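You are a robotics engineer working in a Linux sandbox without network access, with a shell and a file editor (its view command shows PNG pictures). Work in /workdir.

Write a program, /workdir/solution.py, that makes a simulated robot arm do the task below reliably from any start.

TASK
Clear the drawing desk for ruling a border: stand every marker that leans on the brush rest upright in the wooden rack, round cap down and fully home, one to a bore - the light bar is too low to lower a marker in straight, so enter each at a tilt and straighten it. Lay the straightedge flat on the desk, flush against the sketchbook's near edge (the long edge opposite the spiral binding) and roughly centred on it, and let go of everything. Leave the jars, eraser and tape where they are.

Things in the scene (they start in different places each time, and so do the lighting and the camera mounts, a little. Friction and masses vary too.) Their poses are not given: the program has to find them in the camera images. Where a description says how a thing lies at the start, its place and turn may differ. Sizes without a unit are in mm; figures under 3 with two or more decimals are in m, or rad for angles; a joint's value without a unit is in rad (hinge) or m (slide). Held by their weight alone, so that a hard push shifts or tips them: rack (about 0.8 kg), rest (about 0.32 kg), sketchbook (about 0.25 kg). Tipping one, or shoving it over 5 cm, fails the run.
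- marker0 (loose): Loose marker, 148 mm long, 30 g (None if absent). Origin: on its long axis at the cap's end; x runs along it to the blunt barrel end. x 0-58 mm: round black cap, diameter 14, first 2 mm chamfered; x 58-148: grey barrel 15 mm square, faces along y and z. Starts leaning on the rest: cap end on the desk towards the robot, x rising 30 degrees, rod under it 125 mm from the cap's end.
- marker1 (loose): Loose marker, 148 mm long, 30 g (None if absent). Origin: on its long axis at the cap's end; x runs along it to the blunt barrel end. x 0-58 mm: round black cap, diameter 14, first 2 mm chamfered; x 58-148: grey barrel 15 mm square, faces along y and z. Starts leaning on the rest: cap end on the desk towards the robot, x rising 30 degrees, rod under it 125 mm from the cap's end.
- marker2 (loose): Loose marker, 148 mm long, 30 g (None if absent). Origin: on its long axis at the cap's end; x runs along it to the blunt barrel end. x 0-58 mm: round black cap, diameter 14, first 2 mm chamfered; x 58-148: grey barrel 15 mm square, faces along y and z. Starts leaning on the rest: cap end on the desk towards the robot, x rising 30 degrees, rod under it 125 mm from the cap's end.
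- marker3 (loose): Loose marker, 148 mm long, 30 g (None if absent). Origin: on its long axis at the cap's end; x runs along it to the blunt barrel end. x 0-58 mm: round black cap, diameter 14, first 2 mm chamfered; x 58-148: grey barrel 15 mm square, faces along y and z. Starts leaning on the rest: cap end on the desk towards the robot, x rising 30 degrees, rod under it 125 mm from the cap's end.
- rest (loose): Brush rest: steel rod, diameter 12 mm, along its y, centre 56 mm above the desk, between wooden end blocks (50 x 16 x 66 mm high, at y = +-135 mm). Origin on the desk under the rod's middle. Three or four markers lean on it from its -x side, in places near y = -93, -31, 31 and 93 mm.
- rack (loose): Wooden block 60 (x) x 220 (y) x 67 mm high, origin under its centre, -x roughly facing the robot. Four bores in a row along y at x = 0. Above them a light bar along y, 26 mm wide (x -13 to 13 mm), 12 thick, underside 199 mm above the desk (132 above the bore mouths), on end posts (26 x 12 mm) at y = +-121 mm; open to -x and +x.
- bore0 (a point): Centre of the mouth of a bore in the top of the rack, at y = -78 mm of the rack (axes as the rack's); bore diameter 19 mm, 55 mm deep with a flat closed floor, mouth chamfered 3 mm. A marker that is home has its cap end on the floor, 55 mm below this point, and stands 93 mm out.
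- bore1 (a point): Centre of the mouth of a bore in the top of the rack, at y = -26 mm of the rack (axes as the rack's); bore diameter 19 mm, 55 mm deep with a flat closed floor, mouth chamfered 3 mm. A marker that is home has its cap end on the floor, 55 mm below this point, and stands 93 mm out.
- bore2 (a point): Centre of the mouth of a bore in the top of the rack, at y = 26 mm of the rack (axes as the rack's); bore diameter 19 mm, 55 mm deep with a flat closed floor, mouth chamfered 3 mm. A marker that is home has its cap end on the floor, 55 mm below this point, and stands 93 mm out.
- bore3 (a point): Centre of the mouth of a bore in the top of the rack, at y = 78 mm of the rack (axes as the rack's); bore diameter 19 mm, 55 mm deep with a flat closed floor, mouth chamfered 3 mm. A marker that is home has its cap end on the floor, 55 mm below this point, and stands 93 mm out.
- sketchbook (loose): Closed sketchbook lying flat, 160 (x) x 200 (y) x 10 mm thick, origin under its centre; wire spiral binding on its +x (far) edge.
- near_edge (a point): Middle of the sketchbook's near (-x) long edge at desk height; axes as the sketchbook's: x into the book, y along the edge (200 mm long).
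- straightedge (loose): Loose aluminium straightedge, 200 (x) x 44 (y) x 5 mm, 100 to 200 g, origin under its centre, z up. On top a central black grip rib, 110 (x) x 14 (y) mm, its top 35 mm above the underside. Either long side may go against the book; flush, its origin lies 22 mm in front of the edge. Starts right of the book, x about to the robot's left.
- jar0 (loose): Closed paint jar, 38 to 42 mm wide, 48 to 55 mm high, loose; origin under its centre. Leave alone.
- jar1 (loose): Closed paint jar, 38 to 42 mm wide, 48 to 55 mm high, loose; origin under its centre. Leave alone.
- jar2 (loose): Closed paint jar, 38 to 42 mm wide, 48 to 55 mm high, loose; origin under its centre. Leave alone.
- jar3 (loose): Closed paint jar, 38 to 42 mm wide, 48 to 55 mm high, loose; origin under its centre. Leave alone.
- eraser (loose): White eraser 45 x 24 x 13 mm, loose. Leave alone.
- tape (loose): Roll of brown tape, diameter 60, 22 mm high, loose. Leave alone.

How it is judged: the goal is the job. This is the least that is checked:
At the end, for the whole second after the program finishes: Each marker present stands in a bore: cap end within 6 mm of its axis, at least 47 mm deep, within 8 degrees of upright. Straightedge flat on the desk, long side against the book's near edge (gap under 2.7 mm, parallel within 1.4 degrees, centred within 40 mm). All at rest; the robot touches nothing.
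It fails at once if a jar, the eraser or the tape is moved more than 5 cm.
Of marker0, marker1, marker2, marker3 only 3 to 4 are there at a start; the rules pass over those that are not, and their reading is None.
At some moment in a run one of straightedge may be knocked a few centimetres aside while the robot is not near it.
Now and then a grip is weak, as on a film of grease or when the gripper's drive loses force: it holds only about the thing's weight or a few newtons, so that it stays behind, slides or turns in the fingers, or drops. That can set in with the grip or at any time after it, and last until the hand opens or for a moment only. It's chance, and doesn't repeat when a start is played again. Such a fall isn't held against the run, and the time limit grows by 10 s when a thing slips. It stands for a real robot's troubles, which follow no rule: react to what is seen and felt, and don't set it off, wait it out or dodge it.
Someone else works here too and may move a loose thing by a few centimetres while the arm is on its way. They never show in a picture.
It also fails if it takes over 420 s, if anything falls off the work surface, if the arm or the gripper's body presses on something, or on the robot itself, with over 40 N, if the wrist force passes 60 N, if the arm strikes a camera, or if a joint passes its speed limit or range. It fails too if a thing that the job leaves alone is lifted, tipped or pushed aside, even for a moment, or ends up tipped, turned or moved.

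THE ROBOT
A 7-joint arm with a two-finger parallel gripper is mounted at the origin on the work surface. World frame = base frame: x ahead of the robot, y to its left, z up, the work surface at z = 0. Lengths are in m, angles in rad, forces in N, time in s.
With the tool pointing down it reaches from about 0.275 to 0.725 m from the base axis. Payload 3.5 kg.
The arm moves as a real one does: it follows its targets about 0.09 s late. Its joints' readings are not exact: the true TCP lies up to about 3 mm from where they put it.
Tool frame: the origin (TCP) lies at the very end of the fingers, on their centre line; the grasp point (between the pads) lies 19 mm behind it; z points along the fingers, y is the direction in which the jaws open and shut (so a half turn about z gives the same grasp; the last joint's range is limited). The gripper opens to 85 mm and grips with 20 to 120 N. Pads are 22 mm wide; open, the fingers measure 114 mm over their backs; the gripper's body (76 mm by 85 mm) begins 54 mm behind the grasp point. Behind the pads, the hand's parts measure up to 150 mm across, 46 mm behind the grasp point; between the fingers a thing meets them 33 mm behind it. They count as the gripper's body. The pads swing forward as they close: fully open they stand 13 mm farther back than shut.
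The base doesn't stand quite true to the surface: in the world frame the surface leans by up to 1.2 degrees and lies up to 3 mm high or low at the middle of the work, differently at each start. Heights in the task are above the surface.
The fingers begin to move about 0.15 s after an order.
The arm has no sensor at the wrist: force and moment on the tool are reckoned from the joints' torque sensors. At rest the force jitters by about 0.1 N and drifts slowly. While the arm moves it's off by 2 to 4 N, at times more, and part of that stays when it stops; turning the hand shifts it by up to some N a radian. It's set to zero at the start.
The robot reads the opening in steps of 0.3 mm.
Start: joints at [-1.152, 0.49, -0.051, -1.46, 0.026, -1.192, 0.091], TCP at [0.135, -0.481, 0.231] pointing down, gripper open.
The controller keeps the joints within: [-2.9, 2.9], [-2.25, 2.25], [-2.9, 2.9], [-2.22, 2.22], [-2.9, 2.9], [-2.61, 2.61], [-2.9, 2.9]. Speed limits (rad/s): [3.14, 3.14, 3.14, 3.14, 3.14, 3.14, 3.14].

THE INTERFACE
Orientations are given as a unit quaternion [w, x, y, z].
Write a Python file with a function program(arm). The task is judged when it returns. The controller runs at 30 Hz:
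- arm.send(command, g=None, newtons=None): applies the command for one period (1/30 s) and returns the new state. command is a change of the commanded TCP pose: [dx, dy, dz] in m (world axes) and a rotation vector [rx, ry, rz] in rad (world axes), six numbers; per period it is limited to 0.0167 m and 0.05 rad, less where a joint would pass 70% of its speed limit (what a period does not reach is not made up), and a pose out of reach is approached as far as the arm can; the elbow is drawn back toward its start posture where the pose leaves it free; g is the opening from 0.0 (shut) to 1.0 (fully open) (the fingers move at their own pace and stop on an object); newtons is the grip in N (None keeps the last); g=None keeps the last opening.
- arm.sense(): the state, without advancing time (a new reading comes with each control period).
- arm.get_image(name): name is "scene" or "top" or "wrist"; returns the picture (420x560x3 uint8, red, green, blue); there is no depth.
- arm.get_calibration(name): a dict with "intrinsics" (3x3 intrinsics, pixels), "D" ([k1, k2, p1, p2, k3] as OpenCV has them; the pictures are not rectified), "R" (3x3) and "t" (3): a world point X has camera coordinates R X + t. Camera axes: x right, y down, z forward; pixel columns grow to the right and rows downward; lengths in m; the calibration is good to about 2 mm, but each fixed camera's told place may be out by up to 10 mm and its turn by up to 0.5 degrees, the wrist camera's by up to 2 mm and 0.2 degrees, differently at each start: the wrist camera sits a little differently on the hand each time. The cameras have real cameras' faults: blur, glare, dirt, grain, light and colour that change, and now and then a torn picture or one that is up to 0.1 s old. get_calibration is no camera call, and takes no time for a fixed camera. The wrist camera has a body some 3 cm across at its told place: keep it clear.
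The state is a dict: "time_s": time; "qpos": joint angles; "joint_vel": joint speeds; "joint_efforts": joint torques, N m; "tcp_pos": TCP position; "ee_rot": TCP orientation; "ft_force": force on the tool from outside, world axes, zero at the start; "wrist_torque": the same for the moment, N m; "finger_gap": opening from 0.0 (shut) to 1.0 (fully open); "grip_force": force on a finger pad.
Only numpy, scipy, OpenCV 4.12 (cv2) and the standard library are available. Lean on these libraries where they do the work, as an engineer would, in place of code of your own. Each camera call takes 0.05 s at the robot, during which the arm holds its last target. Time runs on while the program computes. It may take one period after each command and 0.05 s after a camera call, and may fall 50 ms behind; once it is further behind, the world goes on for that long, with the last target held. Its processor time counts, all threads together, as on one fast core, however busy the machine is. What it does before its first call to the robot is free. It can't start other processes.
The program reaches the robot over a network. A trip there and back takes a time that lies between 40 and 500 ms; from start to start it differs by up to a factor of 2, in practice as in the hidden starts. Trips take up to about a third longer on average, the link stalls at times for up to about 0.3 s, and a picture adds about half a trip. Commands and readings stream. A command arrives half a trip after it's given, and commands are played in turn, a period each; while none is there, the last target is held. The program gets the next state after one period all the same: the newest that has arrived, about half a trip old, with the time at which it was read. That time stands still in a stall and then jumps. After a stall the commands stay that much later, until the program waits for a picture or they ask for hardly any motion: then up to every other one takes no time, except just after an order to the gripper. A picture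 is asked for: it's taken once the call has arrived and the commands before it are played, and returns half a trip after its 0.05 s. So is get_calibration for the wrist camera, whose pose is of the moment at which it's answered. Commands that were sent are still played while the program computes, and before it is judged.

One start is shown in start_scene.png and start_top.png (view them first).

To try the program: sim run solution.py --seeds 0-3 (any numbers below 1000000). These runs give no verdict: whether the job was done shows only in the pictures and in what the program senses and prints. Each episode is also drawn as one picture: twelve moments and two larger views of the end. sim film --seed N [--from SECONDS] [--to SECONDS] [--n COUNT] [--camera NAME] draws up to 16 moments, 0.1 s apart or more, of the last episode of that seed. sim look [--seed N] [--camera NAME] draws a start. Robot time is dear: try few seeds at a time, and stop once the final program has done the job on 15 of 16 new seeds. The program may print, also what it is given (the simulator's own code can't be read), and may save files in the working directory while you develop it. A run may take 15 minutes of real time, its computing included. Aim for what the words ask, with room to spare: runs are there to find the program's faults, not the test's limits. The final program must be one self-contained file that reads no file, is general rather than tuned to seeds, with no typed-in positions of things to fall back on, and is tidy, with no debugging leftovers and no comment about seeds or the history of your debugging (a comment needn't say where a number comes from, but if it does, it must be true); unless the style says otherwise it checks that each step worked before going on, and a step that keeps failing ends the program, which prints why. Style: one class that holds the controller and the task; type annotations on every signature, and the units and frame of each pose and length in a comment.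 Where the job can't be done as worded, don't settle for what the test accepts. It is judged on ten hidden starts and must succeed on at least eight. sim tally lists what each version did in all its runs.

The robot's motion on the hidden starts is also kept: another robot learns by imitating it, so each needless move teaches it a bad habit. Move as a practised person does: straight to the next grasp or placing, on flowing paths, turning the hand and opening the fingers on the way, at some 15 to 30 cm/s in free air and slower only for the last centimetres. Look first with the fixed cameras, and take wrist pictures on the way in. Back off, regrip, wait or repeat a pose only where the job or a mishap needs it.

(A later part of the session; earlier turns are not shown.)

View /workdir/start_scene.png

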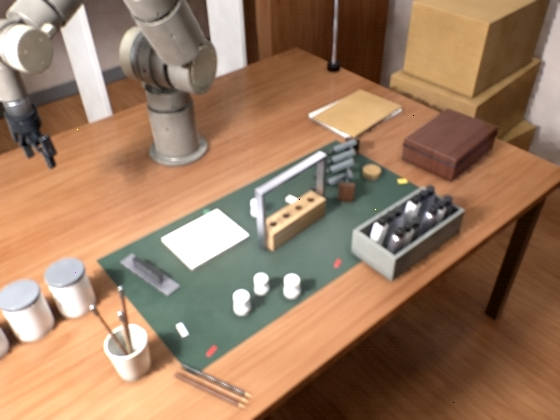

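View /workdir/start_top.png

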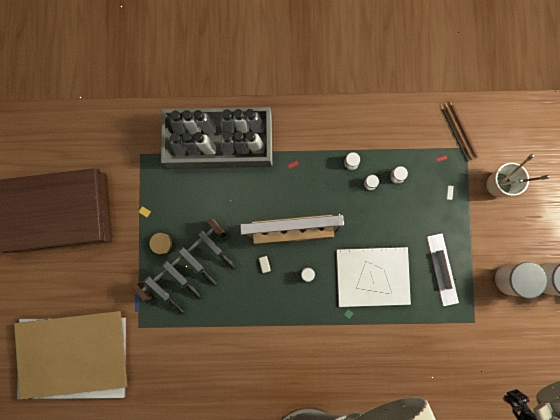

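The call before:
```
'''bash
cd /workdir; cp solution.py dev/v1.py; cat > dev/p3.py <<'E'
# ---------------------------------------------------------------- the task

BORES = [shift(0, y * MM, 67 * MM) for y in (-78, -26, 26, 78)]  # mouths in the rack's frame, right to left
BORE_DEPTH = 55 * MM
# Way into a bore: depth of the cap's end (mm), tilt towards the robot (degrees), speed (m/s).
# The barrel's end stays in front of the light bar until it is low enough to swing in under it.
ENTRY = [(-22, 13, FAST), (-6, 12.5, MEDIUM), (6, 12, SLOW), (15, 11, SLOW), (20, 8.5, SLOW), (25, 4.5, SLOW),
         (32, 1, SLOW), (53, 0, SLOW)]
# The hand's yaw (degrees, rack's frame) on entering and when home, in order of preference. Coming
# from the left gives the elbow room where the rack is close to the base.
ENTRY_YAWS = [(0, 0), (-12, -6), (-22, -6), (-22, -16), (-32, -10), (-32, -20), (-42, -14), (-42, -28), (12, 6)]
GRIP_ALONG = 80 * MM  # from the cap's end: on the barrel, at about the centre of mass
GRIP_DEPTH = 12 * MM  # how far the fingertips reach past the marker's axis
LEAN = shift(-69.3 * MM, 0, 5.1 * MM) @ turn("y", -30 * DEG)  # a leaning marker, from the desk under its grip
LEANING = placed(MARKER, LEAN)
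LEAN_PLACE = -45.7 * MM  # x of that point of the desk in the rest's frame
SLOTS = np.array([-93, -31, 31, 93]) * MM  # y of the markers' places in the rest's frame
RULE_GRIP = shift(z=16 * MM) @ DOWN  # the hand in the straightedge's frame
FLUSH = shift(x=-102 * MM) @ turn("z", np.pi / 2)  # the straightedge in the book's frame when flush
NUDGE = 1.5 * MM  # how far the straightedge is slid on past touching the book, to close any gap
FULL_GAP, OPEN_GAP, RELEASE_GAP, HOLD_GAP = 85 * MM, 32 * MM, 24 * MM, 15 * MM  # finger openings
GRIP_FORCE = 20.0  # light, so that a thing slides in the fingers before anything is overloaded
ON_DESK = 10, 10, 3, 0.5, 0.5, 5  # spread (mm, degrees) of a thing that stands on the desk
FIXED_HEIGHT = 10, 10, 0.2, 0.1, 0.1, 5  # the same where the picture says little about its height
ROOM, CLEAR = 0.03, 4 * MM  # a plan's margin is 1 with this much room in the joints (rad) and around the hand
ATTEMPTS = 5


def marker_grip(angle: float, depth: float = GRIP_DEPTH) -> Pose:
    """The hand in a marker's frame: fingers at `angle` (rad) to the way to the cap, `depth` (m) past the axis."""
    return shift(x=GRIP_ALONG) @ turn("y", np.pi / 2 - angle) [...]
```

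View /workdir/pics/a.png

```text
s00 3 rule [0.89 0.55 0.51] book [0.97 0.28] jar [0.99 0.99 0.98 0.97 0.96 0.91 0.9 ] tape [0.89 0.46] er [0.92 0.67 0.66 0.49] 0.87 0.99 1.17
s01 4 rule [0.92 0.58 0.44] book [0.96 0.38] jar [0.99 0.99 0.99 0.95 0.93 0.92 0.9 ] tape [0.66 0.44] er [0.88 0.6  0.51 0.45] 0.92 0.67 0.76
s02 4 rule [0.76 0.47 0.32] book [0.97 0.34] jar [0.99 0.99 0.97 0.96 0.91 0.89 0.86] tape [0.66 0.37] er [0.65 0.62 0.59 0.51] 0.67 0.65 0.75
s03 3 rule [0.88 0.56 0.35] book [0.94 0.32] jar [0.99 0.99 0.97 0.97 0.97 0.96 0.96] tape [0.8  0.37] er [0.92 0.63 0.56 0.51] 0.64 0.63 0.75
s04 3 rule [0.83 0.48 0.42] book [0.97 0.45] jar [1.   0.99 0.99 0.98 0.97 0.9  0.89] tape [0.77 0.41] er [0.9  0.66 0.65 0.56] 0.65 0.63 0.68
s05 4 rule [0.76 0.47 0.36] book [0.96 0.19] jar [0.99 0.96 0.94 0.93 0.91 0.89 0.84] tape [0.72 0.39] er [0.91 0.61 0.59 0.51] 0.65 0.65 0.82
s06 3 rule [0.87 0.55 0.4 ] book [0.96 0.19] jar [0.98 0.97 0.95 0.93 0.9  0.87 0.81] tape [0.86 0.34] er [0.91 0.62 0.57 0.53] 0.76 0.77 0.85
s07 3 rule [0.73 0.47 0.42] book [0.97 0.33] jar [1.   1.   1.   0.99 0.98 0.97 0.97] tape [0.89 0.42] er [0.93 0.63 0.63 0.61] 0.71 0.66 0.79
s08 4 rule [0.77 0.43 0.24] book [0.97 0.43] jar [0.99 0.99 0.99 0.98 0.95 0.92 0.65] tape [0.68 0.41] er [0.91 0.62 0.61 0.53] 0.6 0.63 0.74
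s09 3 rule [0.69 0.37 0.32] book [0.77 0.36] jar [0.99 0.96 0.95 0.94 0.92 0.92 0.89] tape [0.83 0.34] er [0.89 0.55 0.53 0.45] 0.64 0.6 0.7
s10 3 rule [0.7  0.4  0.38] book [0.97 0.34] jar [1.   0.99 0.99 0.98 0.98 0.87 0.81] tape [0.8  0.43] er [0.91 0.67 0.63 0.59] 0.6 0.56 0.66
s11 3 rule [0.57 0.31 0.29] book [0.58 0.34] jar [0.99 0.98 0.97 0.96 0.95 0.94 0.92] tape [0.8  0.35] er [0.92 0.55 0.46 0.45] 0.6 0.59 0.7
s12 4 rule [0.85 0.47 0.31] book [0.95 0.43] jar [1.   1.   1.   1.   0.99 0.99 0.98] tape [0.31 0.3 ] er [0.94 0.64 0.62 0.54] 0.66 0.63 0.72
s13 4 rule [0.72 0.38 0.28] book [0.98 0.4 ] jar [1.   0.99 0.99 0.98 0.9  0.88 0.87] tape [0.63 0.39] er [0.94 0.64 0.63 0.53] 0.67 0.6 0.7
s14 3 rule [0.68 0.38 0.35] book [0.92 0.36] jar [0.99 0.99 0.98 0.97 0.97 0.94 0.92] tape [0.67 0.34] er [0.93 0.57 0.53 0.44] 0.61 0.61 0.73
s15 4 rule [0.75 0.47 0.4 ] book [0.97 0.42] jar [0.97 0.97 0.96 0.95 0.94 0.89 0.74] tape [0.6  0.35] er [0.9  0.61 0.53 0.48] 0.69 0.63 0.71
s16 3 rule [0.67 0.36 0.33] book [0.94 0.37] jar [0.99 0.98 0.97 0.97 0.94 0.92 0.87] tape [0.73 0.41] er [0.93 0.62 0.55 0.48] 0.69 0.64 0.77
s17 3 rule [0.89 0.53 0.45] book [0.98 0.37] jar [1.   1.   1.   0.99 0.98 0.97 0.96] tape [0.79 0.39] er [0.93 0.68 0.63 0.5 ] 0.65 0.61 0.75
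/workdir/solution.py:248: RuntimeWarning: invalid value encountered in scalar divide
  share = weights.sum() / total
```

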